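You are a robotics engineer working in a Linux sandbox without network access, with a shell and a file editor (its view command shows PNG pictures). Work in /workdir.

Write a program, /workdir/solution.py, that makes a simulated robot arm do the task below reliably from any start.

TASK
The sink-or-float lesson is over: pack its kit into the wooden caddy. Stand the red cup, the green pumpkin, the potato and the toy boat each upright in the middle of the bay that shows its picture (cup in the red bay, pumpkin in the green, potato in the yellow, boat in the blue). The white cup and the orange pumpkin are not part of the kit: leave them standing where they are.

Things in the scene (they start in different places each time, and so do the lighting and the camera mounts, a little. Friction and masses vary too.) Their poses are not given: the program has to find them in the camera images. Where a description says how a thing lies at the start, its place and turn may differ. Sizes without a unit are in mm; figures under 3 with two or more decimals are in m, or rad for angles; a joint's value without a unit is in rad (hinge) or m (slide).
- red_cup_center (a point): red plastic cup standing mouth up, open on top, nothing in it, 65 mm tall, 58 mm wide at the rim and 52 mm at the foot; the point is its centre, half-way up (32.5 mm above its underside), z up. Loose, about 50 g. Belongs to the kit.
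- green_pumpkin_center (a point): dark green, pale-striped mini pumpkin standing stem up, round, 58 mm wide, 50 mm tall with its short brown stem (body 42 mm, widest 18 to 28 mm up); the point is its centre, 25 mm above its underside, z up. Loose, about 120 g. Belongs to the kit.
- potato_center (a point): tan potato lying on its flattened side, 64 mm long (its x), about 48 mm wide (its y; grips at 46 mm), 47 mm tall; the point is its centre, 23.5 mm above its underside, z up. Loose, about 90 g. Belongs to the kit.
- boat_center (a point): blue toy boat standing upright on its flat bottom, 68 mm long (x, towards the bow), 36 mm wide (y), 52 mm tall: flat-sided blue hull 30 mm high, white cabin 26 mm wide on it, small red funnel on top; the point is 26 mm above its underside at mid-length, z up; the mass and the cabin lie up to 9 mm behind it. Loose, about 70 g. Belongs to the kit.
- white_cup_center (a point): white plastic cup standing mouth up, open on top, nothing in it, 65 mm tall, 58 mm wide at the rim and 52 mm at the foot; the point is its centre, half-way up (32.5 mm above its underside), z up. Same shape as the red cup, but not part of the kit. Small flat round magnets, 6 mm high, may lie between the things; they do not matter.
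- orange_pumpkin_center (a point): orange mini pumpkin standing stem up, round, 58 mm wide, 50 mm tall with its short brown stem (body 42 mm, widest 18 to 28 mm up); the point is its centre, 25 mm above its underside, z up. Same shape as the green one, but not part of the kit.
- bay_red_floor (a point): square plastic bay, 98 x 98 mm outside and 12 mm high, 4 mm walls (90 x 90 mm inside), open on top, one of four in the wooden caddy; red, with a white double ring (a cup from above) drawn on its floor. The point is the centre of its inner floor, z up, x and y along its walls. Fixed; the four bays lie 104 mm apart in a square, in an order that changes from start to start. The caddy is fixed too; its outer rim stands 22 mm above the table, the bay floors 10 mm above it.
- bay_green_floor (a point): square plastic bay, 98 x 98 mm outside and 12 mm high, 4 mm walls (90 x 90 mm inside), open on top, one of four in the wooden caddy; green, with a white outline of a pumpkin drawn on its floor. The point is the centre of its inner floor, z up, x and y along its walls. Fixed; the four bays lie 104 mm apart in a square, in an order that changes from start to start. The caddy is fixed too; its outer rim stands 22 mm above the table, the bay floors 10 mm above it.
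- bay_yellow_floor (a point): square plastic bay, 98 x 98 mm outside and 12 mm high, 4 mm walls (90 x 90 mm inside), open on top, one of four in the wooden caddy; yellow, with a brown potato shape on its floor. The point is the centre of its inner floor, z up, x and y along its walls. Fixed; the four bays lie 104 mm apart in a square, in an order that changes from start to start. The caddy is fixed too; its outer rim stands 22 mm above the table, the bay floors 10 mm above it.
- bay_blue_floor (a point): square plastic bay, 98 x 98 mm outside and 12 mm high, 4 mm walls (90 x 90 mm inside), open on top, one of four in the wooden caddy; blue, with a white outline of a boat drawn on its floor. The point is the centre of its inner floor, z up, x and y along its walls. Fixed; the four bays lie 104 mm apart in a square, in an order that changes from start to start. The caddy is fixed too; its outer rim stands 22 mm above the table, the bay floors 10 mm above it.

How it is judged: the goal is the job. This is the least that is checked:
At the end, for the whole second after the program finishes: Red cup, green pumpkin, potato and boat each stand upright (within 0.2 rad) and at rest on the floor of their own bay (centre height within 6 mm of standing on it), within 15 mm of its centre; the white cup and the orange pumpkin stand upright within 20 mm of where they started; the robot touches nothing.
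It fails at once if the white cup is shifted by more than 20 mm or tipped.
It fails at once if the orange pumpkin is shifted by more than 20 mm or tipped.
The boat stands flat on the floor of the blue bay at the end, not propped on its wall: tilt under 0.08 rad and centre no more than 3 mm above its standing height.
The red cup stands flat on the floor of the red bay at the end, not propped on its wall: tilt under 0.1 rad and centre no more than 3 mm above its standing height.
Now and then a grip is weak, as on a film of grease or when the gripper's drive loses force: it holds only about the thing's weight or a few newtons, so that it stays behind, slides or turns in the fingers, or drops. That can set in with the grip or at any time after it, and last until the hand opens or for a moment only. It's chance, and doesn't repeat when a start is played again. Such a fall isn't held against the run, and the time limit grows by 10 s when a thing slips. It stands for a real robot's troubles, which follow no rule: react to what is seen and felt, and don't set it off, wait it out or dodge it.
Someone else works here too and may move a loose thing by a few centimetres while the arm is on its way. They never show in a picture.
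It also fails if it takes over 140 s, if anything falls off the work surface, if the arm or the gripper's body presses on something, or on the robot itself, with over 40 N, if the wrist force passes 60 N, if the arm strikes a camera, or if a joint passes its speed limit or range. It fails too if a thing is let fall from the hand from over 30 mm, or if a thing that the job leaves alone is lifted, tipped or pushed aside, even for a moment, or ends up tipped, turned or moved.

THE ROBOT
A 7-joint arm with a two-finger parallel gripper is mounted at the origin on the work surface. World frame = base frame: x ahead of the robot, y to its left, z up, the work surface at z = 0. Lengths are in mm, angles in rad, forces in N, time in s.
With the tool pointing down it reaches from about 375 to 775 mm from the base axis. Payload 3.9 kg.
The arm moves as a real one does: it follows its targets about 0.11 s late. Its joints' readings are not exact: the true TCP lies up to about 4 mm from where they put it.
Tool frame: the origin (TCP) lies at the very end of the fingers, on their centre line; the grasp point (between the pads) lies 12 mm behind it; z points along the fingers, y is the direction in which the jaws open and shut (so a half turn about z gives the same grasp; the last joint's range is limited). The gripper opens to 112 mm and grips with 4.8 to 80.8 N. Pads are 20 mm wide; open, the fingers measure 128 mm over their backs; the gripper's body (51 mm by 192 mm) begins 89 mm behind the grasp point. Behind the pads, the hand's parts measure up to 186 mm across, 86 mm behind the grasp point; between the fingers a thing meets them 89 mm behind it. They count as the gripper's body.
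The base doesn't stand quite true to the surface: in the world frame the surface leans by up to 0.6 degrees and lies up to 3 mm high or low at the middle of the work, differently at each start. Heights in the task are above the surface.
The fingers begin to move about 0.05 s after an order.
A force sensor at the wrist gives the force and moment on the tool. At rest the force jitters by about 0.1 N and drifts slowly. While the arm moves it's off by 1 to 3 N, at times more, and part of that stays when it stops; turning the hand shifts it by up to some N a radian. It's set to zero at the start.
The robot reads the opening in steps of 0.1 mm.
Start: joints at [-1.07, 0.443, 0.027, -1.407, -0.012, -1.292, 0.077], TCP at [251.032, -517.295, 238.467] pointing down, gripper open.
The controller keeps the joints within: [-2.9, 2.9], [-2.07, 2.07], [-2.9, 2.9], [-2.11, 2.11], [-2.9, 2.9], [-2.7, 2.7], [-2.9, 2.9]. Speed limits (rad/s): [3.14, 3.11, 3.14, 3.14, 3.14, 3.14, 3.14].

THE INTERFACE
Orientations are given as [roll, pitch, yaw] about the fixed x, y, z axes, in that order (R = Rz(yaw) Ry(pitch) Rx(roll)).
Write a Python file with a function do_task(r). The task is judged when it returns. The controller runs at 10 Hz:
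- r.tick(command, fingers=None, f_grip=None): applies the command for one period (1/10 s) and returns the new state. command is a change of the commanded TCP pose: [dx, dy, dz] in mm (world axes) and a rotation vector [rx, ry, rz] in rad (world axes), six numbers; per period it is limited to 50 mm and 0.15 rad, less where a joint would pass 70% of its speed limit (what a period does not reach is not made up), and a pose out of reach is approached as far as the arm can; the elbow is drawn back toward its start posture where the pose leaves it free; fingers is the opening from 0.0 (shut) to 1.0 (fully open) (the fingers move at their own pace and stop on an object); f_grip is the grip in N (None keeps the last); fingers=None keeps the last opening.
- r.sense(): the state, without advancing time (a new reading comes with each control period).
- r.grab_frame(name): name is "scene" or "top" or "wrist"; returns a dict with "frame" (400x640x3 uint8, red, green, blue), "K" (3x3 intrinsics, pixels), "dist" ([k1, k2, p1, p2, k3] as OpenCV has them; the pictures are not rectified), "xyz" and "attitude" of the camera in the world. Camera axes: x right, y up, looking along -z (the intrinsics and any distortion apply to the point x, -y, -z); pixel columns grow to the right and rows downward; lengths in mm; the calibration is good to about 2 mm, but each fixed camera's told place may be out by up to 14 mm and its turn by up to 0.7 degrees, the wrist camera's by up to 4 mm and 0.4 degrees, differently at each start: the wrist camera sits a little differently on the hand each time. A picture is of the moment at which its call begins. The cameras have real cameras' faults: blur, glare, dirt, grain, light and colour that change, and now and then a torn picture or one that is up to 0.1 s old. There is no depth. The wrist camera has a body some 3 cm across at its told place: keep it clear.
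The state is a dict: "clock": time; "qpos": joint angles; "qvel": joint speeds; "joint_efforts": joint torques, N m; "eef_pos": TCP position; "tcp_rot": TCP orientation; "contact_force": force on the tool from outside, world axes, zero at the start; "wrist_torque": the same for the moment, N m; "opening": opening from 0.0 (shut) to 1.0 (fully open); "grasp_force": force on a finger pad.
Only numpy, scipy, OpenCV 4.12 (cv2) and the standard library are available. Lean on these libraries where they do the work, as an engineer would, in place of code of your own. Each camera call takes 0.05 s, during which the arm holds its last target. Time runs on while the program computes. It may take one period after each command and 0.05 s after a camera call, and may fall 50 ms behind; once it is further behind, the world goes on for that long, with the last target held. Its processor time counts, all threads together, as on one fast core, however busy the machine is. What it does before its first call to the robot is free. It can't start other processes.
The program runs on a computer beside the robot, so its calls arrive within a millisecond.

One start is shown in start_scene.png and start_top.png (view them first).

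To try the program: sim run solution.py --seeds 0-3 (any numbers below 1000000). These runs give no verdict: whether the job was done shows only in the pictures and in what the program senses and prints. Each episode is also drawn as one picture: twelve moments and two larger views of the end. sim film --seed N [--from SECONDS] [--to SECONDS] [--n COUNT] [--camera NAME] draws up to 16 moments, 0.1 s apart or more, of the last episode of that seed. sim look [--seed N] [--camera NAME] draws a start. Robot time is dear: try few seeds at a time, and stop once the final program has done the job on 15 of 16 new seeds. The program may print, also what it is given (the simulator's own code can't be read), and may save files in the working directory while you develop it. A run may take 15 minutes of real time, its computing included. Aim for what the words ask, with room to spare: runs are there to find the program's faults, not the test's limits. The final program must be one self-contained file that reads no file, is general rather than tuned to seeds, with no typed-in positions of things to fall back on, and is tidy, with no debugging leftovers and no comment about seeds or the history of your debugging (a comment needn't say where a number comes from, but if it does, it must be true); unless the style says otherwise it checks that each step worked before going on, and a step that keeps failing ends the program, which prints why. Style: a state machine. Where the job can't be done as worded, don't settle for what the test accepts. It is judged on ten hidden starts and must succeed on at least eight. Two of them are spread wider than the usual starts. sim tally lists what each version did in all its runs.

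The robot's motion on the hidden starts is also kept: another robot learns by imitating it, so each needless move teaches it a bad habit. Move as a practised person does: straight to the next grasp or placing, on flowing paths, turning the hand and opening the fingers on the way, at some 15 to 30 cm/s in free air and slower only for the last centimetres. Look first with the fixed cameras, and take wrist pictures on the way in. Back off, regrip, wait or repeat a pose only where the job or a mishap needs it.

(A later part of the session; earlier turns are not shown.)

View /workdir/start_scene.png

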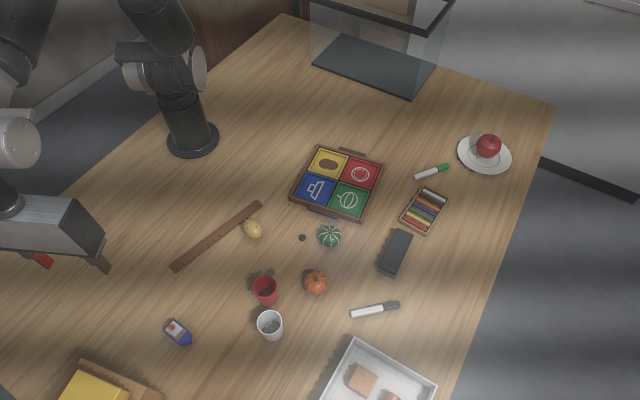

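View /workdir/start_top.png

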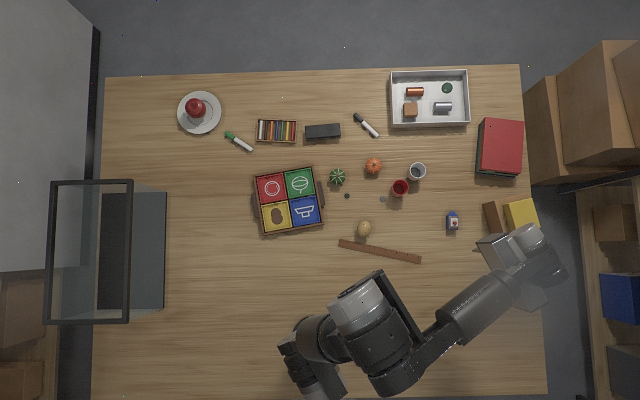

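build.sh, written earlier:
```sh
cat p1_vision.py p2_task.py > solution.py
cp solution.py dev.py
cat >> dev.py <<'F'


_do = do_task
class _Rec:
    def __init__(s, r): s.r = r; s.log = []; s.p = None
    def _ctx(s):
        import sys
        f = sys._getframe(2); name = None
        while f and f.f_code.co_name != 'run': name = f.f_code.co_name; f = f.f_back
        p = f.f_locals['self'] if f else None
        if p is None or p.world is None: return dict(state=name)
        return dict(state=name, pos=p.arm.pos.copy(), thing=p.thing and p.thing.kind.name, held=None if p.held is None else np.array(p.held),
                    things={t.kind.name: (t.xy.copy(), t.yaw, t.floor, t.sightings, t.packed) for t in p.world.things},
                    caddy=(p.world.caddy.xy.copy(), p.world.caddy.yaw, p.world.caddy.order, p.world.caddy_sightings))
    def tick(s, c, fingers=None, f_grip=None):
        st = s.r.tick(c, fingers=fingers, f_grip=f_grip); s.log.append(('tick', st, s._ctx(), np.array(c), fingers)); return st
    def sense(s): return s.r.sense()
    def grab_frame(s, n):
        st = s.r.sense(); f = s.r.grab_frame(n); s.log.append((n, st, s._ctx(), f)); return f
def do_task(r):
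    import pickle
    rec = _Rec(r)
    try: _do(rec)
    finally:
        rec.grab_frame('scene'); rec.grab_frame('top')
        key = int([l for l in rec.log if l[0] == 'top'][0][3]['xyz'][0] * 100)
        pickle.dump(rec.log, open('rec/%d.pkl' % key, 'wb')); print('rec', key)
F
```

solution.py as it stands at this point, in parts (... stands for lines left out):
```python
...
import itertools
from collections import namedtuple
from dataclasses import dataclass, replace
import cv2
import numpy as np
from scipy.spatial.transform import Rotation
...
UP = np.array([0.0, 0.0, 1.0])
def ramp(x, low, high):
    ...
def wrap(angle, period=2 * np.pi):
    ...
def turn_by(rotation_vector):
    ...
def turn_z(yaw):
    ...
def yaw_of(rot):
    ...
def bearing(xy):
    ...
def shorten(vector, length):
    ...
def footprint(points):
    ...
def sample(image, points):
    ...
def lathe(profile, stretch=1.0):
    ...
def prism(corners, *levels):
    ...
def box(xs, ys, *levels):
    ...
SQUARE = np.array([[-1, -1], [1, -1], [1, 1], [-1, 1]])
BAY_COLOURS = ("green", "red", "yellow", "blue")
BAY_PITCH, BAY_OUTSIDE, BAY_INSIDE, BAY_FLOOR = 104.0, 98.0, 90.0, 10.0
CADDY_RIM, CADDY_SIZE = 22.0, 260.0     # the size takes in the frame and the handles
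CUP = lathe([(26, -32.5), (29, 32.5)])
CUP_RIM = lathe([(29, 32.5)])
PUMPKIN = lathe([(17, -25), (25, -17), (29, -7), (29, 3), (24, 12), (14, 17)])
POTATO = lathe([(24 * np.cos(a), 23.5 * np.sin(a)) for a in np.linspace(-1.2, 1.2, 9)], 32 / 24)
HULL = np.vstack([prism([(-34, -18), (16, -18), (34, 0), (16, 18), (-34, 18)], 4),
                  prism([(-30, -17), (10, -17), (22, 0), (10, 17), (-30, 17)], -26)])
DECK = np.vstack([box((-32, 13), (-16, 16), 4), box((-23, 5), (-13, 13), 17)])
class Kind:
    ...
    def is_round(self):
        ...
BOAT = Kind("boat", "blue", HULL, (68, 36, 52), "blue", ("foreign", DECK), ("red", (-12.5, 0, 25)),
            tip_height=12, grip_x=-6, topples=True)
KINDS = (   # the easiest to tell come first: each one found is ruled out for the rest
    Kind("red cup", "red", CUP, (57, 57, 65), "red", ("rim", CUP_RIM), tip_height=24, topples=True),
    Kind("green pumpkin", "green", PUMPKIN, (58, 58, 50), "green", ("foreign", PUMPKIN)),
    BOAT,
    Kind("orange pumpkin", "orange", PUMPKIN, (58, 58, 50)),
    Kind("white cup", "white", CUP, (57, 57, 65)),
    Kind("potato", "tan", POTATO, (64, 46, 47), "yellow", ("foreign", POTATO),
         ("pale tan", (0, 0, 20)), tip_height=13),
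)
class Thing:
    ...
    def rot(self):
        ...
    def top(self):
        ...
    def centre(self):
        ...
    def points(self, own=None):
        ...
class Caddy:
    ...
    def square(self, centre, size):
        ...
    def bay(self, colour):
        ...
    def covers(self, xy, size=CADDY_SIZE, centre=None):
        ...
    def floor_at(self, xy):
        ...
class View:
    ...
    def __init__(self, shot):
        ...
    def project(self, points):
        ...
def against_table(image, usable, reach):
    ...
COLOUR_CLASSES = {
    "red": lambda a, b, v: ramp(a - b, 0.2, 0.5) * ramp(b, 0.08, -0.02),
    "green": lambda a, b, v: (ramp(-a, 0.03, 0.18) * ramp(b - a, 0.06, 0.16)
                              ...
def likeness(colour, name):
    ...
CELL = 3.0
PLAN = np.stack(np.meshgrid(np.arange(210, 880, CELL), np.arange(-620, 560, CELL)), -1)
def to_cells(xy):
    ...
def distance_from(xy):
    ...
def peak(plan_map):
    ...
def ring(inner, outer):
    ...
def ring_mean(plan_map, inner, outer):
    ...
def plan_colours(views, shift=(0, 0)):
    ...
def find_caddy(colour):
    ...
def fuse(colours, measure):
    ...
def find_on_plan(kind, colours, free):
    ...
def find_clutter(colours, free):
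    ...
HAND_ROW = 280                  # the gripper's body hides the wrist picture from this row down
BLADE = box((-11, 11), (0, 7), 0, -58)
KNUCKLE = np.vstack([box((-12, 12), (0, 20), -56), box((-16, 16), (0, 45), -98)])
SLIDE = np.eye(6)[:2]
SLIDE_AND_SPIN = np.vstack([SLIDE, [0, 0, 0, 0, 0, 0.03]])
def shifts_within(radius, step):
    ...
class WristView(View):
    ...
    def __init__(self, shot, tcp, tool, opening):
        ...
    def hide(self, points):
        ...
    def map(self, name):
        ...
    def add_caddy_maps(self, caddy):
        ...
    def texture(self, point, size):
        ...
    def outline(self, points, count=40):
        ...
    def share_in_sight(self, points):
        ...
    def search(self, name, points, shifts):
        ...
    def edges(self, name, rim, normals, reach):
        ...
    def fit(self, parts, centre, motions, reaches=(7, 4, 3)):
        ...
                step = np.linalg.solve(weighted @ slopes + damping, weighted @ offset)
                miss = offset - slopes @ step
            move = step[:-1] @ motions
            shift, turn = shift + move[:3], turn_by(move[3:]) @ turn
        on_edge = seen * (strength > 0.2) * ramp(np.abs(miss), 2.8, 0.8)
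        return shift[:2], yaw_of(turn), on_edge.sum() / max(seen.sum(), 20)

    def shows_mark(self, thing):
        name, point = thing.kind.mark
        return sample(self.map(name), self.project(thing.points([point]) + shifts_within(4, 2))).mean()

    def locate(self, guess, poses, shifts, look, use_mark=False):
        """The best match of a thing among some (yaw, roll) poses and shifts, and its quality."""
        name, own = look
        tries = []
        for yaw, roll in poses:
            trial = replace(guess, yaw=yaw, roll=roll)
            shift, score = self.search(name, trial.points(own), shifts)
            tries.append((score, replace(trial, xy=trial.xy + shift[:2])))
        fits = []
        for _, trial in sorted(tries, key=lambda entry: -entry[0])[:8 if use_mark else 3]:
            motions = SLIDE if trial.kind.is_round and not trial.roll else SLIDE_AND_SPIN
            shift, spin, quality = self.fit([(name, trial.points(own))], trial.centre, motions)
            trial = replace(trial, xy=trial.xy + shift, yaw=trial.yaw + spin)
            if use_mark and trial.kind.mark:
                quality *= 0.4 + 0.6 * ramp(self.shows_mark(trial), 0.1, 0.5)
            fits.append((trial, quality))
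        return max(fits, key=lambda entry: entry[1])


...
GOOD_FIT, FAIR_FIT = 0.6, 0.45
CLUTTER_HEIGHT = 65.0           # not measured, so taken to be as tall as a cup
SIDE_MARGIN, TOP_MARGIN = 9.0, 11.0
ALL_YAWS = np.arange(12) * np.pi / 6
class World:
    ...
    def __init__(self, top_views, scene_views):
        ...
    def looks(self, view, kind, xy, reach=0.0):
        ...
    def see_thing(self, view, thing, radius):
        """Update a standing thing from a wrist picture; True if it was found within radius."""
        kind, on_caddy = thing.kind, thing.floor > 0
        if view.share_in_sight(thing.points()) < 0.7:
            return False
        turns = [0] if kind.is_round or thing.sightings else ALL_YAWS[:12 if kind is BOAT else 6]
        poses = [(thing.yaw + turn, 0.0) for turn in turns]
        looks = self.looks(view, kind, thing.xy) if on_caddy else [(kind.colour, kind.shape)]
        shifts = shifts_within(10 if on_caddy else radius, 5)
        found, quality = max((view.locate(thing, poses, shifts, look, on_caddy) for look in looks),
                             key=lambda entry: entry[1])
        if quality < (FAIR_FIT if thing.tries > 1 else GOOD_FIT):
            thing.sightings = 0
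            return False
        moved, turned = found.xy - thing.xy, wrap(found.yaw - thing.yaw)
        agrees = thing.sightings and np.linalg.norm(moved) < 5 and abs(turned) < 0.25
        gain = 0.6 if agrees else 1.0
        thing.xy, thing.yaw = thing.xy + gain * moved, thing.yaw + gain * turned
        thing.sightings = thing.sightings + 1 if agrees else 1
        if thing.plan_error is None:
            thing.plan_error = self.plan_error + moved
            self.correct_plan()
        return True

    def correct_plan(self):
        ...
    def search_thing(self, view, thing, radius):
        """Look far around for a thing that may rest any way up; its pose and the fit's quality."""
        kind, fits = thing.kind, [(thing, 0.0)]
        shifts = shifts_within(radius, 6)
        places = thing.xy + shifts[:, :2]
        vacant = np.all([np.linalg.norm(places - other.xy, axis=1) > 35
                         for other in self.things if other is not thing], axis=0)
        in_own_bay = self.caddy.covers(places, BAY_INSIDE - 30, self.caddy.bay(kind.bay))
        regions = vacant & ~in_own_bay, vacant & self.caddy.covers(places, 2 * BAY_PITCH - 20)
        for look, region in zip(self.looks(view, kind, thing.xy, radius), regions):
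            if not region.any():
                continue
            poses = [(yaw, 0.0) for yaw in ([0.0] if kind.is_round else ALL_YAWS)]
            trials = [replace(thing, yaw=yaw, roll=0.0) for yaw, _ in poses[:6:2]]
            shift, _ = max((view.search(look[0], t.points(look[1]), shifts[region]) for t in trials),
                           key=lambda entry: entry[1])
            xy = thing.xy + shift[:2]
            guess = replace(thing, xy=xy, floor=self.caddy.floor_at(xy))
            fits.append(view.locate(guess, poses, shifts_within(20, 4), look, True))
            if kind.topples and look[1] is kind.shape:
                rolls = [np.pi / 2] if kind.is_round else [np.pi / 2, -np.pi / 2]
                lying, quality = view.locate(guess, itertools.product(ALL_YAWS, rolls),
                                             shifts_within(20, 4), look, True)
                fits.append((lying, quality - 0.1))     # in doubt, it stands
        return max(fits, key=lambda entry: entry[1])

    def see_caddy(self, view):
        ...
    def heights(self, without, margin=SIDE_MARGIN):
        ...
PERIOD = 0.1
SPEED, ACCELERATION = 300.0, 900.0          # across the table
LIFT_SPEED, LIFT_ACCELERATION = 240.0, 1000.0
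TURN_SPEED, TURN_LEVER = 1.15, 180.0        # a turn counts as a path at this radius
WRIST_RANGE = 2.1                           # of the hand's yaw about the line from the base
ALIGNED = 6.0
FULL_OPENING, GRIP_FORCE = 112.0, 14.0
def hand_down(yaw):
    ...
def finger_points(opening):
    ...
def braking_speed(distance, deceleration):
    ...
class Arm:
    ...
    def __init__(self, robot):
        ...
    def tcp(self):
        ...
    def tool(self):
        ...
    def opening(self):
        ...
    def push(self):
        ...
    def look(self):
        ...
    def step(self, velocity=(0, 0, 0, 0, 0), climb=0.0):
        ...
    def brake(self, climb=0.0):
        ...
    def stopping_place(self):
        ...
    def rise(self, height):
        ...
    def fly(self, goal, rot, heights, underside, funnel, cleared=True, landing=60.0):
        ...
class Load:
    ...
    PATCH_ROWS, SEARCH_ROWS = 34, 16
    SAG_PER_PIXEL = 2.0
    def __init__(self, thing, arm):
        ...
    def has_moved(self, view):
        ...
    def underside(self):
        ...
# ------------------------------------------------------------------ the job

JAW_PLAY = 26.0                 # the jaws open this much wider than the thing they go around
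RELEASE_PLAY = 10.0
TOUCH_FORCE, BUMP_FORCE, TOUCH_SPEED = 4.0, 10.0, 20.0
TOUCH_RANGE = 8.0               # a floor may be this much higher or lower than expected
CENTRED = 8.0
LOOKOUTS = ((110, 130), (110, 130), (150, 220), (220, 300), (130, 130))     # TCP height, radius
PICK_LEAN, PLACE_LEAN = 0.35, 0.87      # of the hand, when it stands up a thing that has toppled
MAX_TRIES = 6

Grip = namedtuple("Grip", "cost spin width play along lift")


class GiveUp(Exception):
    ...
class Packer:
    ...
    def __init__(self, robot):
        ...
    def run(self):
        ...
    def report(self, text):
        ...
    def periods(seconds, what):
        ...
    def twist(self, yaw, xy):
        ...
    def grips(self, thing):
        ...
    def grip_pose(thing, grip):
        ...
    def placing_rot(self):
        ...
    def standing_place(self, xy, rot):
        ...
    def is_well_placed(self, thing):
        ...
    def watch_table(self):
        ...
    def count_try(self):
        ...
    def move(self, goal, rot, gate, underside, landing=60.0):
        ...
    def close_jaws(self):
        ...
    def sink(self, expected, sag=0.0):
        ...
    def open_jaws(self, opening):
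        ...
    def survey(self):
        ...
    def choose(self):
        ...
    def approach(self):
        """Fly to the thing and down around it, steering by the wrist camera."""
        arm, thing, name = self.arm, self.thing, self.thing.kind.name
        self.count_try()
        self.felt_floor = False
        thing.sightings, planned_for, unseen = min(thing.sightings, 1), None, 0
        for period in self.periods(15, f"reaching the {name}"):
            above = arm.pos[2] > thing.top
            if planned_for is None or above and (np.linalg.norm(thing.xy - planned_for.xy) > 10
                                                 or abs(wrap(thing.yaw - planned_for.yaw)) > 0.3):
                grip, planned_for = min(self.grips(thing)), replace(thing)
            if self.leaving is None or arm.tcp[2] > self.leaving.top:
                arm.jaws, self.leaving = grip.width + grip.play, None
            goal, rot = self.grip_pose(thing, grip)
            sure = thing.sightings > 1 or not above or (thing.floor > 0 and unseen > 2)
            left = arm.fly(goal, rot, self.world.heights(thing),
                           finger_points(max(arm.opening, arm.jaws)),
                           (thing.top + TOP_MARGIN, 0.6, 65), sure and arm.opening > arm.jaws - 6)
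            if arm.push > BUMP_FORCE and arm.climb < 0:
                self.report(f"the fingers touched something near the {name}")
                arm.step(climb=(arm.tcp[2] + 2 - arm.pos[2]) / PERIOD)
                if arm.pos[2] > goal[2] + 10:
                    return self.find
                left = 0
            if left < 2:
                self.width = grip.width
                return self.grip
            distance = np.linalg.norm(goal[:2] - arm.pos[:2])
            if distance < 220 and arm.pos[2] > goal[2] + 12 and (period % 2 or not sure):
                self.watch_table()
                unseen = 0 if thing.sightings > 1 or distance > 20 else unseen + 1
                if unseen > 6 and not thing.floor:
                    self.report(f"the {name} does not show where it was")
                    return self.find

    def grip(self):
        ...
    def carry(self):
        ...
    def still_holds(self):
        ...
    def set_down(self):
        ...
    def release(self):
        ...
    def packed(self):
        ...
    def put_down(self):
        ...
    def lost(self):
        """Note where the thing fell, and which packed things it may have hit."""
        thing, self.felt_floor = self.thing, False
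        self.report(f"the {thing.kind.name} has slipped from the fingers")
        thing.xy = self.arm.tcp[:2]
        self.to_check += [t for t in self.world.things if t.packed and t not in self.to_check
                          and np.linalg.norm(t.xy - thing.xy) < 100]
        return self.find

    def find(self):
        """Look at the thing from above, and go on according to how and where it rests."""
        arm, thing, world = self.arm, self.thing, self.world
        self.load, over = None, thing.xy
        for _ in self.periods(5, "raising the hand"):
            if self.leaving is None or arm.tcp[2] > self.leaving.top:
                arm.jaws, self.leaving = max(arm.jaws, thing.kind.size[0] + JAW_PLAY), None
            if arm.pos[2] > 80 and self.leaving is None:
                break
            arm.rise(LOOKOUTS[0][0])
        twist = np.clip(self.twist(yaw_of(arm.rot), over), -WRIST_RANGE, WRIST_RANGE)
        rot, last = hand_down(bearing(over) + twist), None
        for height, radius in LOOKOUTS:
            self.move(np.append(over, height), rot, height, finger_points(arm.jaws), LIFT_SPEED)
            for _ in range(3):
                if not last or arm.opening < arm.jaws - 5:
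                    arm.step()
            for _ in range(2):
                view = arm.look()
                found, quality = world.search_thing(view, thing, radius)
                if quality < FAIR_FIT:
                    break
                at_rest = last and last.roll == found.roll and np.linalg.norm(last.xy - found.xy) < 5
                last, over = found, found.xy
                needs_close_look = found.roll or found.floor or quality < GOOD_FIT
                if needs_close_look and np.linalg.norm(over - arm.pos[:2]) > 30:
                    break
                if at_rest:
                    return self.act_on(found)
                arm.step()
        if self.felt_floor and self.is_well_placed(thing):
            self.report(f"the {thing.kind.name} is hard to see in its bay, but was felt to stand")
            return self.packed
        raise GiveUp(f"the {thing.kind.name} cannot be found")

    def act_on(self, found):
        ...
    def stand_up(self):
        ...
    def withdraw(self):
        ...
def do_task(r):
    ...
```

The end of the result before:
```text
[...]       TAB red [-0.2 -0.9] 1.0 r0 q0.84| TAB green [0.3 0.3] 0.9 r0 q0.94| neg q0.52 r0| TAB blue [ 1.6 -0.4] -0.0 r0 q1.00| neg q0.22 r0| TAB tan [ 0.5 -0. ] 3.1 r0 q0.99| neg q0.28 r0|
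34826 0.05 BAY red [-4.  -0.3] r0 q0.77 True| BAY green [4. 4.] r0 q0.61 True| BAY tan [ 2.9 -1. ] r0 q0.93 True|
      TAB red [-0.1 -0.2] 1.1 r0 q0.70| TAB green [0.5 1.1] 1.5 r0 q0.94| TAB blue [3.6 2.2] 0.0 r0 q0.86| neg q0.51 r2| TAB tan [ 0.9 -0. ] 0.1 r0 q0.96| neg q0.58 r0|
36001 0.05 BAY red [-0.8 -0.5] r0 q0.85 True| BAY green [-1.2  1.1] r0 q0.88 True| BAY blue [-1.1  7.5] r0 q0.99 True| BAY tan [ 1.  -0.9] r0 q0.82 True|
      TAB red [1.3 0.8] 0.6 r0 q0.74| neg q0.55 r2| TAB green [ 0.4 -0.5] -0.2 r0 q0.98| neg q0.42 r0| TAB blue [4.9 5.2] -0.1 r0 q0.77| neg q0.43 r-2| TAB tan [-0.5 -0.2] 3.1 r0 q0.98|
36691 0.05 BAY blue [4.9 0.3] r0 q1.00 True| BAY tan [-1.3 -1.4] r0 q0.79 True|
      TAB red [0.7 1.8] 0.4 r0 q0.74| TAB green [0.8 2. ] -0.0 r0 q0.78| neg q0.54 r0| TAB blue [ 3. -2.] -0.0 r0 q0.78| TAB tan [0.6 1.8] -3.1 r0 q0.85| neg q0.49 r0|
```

```bash
cd /workdir; python3 - <<'E'
s=open('solution.py').read()
def R(a,b):
    global s
    assert s.count(a)==1,a
    s=s.replace(a,b)
R('''    def shows_mark(self, thing):
        name, point = thing.kind.mark
        return sample(self.map(name), self.project(thing.points([point]) + shifts_within(4, 2))).mean()

    def locate(self, guess, poses, shifts, look, use_mark=False):''','''    def shows_mark(self, thing):
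        name, point = thing.kind.mark
        spot = thing.points(point) + shifts_within(4, 2)
        return sample(self.map(name), self.project(spot)).mean()

    def locate(self, guess, poses, shifts, look):''')
R("[:8 if use_mark else 3]:","[:len(tries) // 4 + 2]:")
R('''            if use_mark and trial.kind.mark:
                quality *= 0.4 + 0.6 * ramp(self.shows_mark(trial), 0.1, 0.5)
            fits.append((trial, quality))
        return max(fits, key=lambda entry: entry[1])
''','''            mark = self.shows_mark(trial) if trial.kind.mark else 1.0
            if trial.floor or trial.roll:
                quality *= 0.4 + 0.6 * ramp(mark, 0.1, 0.5)
            fits.append((quality + 0.5 * mark + 0.03 * np.cos(trial.yaw - guess.yaw), trial, quality))
        return max(fits, key=lambda entry: entry[0])[1:]
''')
R('''        turns = [0] if kind.is_round or thing.sightings else ALL_YAWS[:12 if kind is BOAT else 6]
''','''        if kind.is_round or thing.sightings > 2:
            turns = [0]
        elif kind is BOAT:
            turns = [0, np.pi] if thing.sightings else ALL_YAWS
        else:
            turns = [0] if thing.sightings else ALL_YAWS[:6]
''')
R("view.locate(thing, poses, shifts, look, on_caddy)","view.locate(thing, poses, shifts, look)")
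R('''        in_own_bay = self.caddy.covers(places, BAY_INSIDE - 30, self.caddy.bay(kind.bay))
        regions = vacant & ~in_own_bay, vacant & self.caddy.covers(places, 2 * BAY_PITCH - 20)
        for look, region in zip(self.looks(view, kind, thing.xy, radius), regions):
            if not region.any():
                continue
''','''        regions = (lambda xy: ~self.caddy.covers(xy, BAY_OUTSIDE, self.caddy.bay(kind.bay)),
                   lambda xy: self.caddy.covers(xy, 2 * BAY_PITCH - 10))
        for look, allowed in zip(self.looks(view, kind, thing.xy, radius), regions):
            region = vacant & allowed(places)
            if not region.any():
                continue
''')
R('''            fits.append(view.locate(guess, poses, shifts_within(20, 4), look, True))
''','''            matches = [view.locate(guess, poses, shifts_within(20, 4), look)]
''')
R('''                                             shifts_within(20, 4), look, True)
                fits.append((lying, quality - 0.1))     # in doubt, it stands
''','''                                             shifts_within(20, 4), look)
                matches.append((lying, quality - 0.1))      # in doubt, it stands
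            fits += [match for match in matches if allowed(match[0].xy)]
''')
R('''            if planned_for is None or above and (np.linalg.norm(thing.xy - planned_for.xy) > 10
                                                 or abs(wrap(thing.yaw - planned_for.yaw)) > 0.3):
''','''            if (planned_for is None or abs(wrap(thing.yaw - planned_for.yaw)) > 0.3
                    or above and np.linalg.norm(thing.xy - planned_for.xy) > 10):
''')
R("LOOKOUTS = ((110, 130), (110, 130), (150, 220), (220, 300), (130, 130))     # TCP height, radius",
"""# Where a thing is looked for, in turn: TCP height, radius searched, quality of fit wanted.
LOOKOUTS = ((110, 130, GOOD_FIT), (110, 130, GOOD_FIT), (160, 220, GOOD_FIT),
            (220, 300, FAIR_FIT), (110, 130, FAIR_FIT), (110, 130, FAIR_FIT))""")
R("for height, radius in LOOKOUTS:","for height, radius, wanted in LOOKOUTS[:2] if self.felt_floor else LOOKOUTS:")
R('''                if quality < FAIR_FIT:
                    break
                at_rest''','''                if quality < wanted:
                    break
                at_rest''')
R('''        thing.xy = self.arm.tcp[:2]
''','''        thing.xy, thing.yaw = self.arm.tcp[:2], yaw_of(self.arm.tool @ self.load.rot)
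''')
open('solution.py','w').write(s)
E
python3 t16.py; bash build.sh; rm rec/33355*; sim run dev.py --seeds 10-15
```

```text
30746 0.04 BAY green [-0.2  0.2] r0 q0.86 True| BAY tan [-0.9  0.3] r0 q0.99 True|
      TAB red [ 0.3 -0.6] 1.4 r0 q0.90| TAB green [0.3 0.6] -0.1 r0 q0.95| neg q0.30 r0| TAB blue [2.7 1.7] -0.0 r0 q0.97| TAB tan [0.4 1.5] 0.0 r0 q0.97| neg q0.29 r0|
33013 0.04 BAY blue [ 2.3 -1.4] r0 q1.00 True| BAY tan [-2.6 -3.5] r0 q0.92 True|
      TAB red [ 0.9 -0. ] 0.2 r0 q0.75| neg q0.35 r0| TAB green [-0.5  0.2] 0.9 r0 q0.96| TAB blue [2.5 1.8] 0.0 r0 q0.90| neg q0.19 r0| TAB tan [ 0.7 -0. ] -0.0 r0 q0.98| neg q0.29 r0|
33081 0.05 BAY red [-0.3  3.2] r0 q0.71 True| BAY green [ 2.8 -0.1] r0 q0.94 True| BAY blue [ 1.8 -2. ] r0 q0.93 True|
      TAB red [0.7 0.2] 0.9 r0 q0.78| neg q0.32 r0| TAB green [0.7 0.5] 0.4 r0 q0.99| neg q0.33 r0| TAB blue [ 0.  -1.6] -0.0 r0 q0.97| TAB tan [-0.6 -0.2] -0.0 r0 q0.91|
33355 0.04 BAY blue [ 1.5 12.6] r0 q0.88 False| BAY tan [-2.7  2.9] r0 q0.86 True|
      TAB red [ 0.3 -0.2] 1.2 r0 q0.75| TAB green [ 0.9 -1. ] 1.1 r0 q0.99| TAB blue [ 3.9 11.4] 3.1 r0 q0.95| neg q0.30 r0| TAB tan [ 0.6 -1.8] 0.0 r0 q0.96| neg q0.38 r0|
33514 0.04 BAY red [-1. -2.] r0 q0.84 True| BAY green [-2.7 -2.6] r0 q0.59 True| BAY blue [ 4.4 -2. ] r0 q0.97 True| BAY tan [ -4.  -16.6] r0 q0.45 False|
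      TAB red [ 0.9 -0.7] -1.3 r0 q0.73| TAB green [-0.4 -2.1] 1.4 r0 q0.71| TAB blue [4.6 1.3] -0.0 r0 q0.80| neg q0.00 r0| TAB tan [1.9 0.9] -0.0 r0 q0.82|
33569 0.04 BAY red [ 0.4 -4. ] r0 q0.74 True| BAY green [-1.3 -0.5] r0 q0.81 True| BAY blue [ 1.9 -0.8] r0 q1.00 True| BAY tan [-1.9 -0.2] r0 q0.90 True|
      TAB red [-0.2 -0.9] 1.0 r0 q0.84| TAB green [0.3 0.3] 0.9 r0 q0.94| neg q0.32 r0| TAB blue [ 1.6 -0.4] -0.0 r0 q1.00| neg q0.21 r0| TAB tan [ 0.5 -0. ] -0.0 r0 q0.99| neg q0.28 r0|
34826 0.04 BAY red [-4.  -0.3] r0 q0.77 True| BAY green [4. 4.] r0 q0.61 True| BAY tan [ 2.9 -1. ] r0 q0.93 True|
      TAB red [-0.1 -0.2] 1.1 r0 q0.70| TAB green [0.5 1.1] 1.5 r0 q0.94| TAB blue [3.6 2.2] 0.0 r0 q0.86| neg q0.10 r0| TAB tan [ 0.9 -0. ] 0.1 r0 q0.96| neg q0.39 r0|
36001 0.04 BAY red [-0.8 -0.5] r0 q0.85 True| BAY green [-1.2  1.1] r0 q0.88 True| BAY blue [-1.1  7.5] r0 q0.99 True| BAY tan [ 1.  -0.9] r0 q0.82 True|
      TAB red [1.3 0.8] 0.6 r0 q0.74| neg q0.30 r0| TAB green [ 0.4 -0.5] -0.2 r0 q0.98| neg q0.12 r0| TAB blue [4.9 5.1] -0.1 r0 q0.74| neg q0.10 r0| TAB tan [-0.5 -0.2] -0.0 r0 q0.98|
36691 0.04 BAY blue [4.9 0.3] r0 q1.00 True| BAY tan [-1.3 -1.4] r0 q0.79 True|
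      TAB red [0.7 1.8] 0.4 r0 q0.74| TAB green [0.8 2. ] -0.0 r0 q0.78| neg q0.54 r0| TAB blue [ 3. -2.] -0.0 r0 q0.76| TAB tan [0.6 1.8] 0.1 r0 q0.85| neg q0.31 r0|
seed 10: ran (30.25 s, 0.1 s of it while the program computed)
  peaks (forces smoothed over 0.04 s; joint_speed as a share of its limit): {'wrist_N': 25.97, 'joint_speed': 0.25}
  printed:
      7.0 s  the potato stands in the yellow bay
     10.1 s  the grip on the red cup is failing
     16.1 s  the red cup stands in the red bay
     21.4 s  the green pumpkin stands in the green bay
     28.1 s  the boat stands in the blue bay
     28.8 s  the kit is packed
    rec 37038
seed 11: ran (28.1 s, 0.1 s of it while the program computed)
  peaks (forces smoothed over 0.04 s; joint_speed as a share of its limit): {'wrist_N': 23.78, 'joint_speed': 0.4}
  printed:
      5.2 s  the grip on the boat is failing
      8.5 s  the boat stands in the blue bay
     14.2 s  the green pumpkin stands in the green bay
     20.4 s  the red cup stands in the red bay
     25.9 s  the potato stands in the yellow bay
     26.6 s  the kit is packed
    rec 32044
seed 12: ran (30.79 s, 0.09 s of it while the program computed)
  peaks (forces smoothed over 0.04 s; joint_speed as a share of its limit): {'wrist_N': 28.6, 'joint_speed': 0.5}
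  printed:
      7.5 s  the red cup stands in the red bay
     12.6 s  the green pumpkin stands in the green bay
     19.0 s  the grip on the potato is failing
     21.1 s  the potato stands in the yellow bay
     28.6 s  the boat stands in the blue bay
     29.3 s  the kit is packed
    rec 32953
seed 13: ran (30.5 s, 0.15 s of it while the program computed)
  peaks (forces smoothed over 0.04 s; joint_speed as a share of its limit): {'wrist_N': 28.67, 'joint_speed': 0.4}; upsets: ['red_cup was moved 32 mm at 3.5 s']
  printed:
      6.9 s  the potato stands in the yellow bay
     11.0 s  the grip on the red cup is failing
     15.3 s  the red cup stands in the red bay
     21.6 s  the green pumpkin stands in the green bay
     28.3 s  the boat stands in the blue bay
     28.9 s  the kit is packed
    rec 36574
seed 14: ran (35.6 s, 0.1 s of it while the program computed)
  peaks (forces smoothed over 0.04 s; joint_speed as a share of its limit): {'wrist_N': 26.17, 'joint_speed': 0.21}
  printed:
      4.5 s  the grip on the green pumpkin is failing
     10.5 s  the green pumpkin stands in the green bay
     14.4 s  the grip on the red cup is failing
     19.6 s  the red cup stands in the red bay
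     26.1 s  the potato stands in the yellow bay
     33.5 s  the boat stands in the blue bay
     34.1 s  the kit is packed
    rec 34684
seed 15: ran (27.15 s, 0.1 s of it while the program computed)
  peaks (forces smoothed over 0.04 s; joint_speed as a share of its limit): {'wrist_N': 24.54, 'joint_speed': 0.48}
  printed:
      6.7 s  the boat stands in the blue bay
     12.6 s  the green pumpkin stands in the green bay
     18.9 s  the red cup stands in the red bay
     25.0 s  the potato stands in the yellow bay
     25.6 s  the kit is packed
    rec 33262
seed 10 drawn, picture: /workdir/pics/film_32_10.png
seed 11 drawn, picture: /workdir/pics/film_32_11.png
seed 12 drawn, picture: /workdir/pics/film_32_12.png
seed 13 drawn, picture: /workdir/pics/film_32_13.png
seed 14 drawn, picture: /workdir/pics/film_32_14.png
seed 15 drawn, picture: /workdir/pics/film_32_15.png
6 run
```

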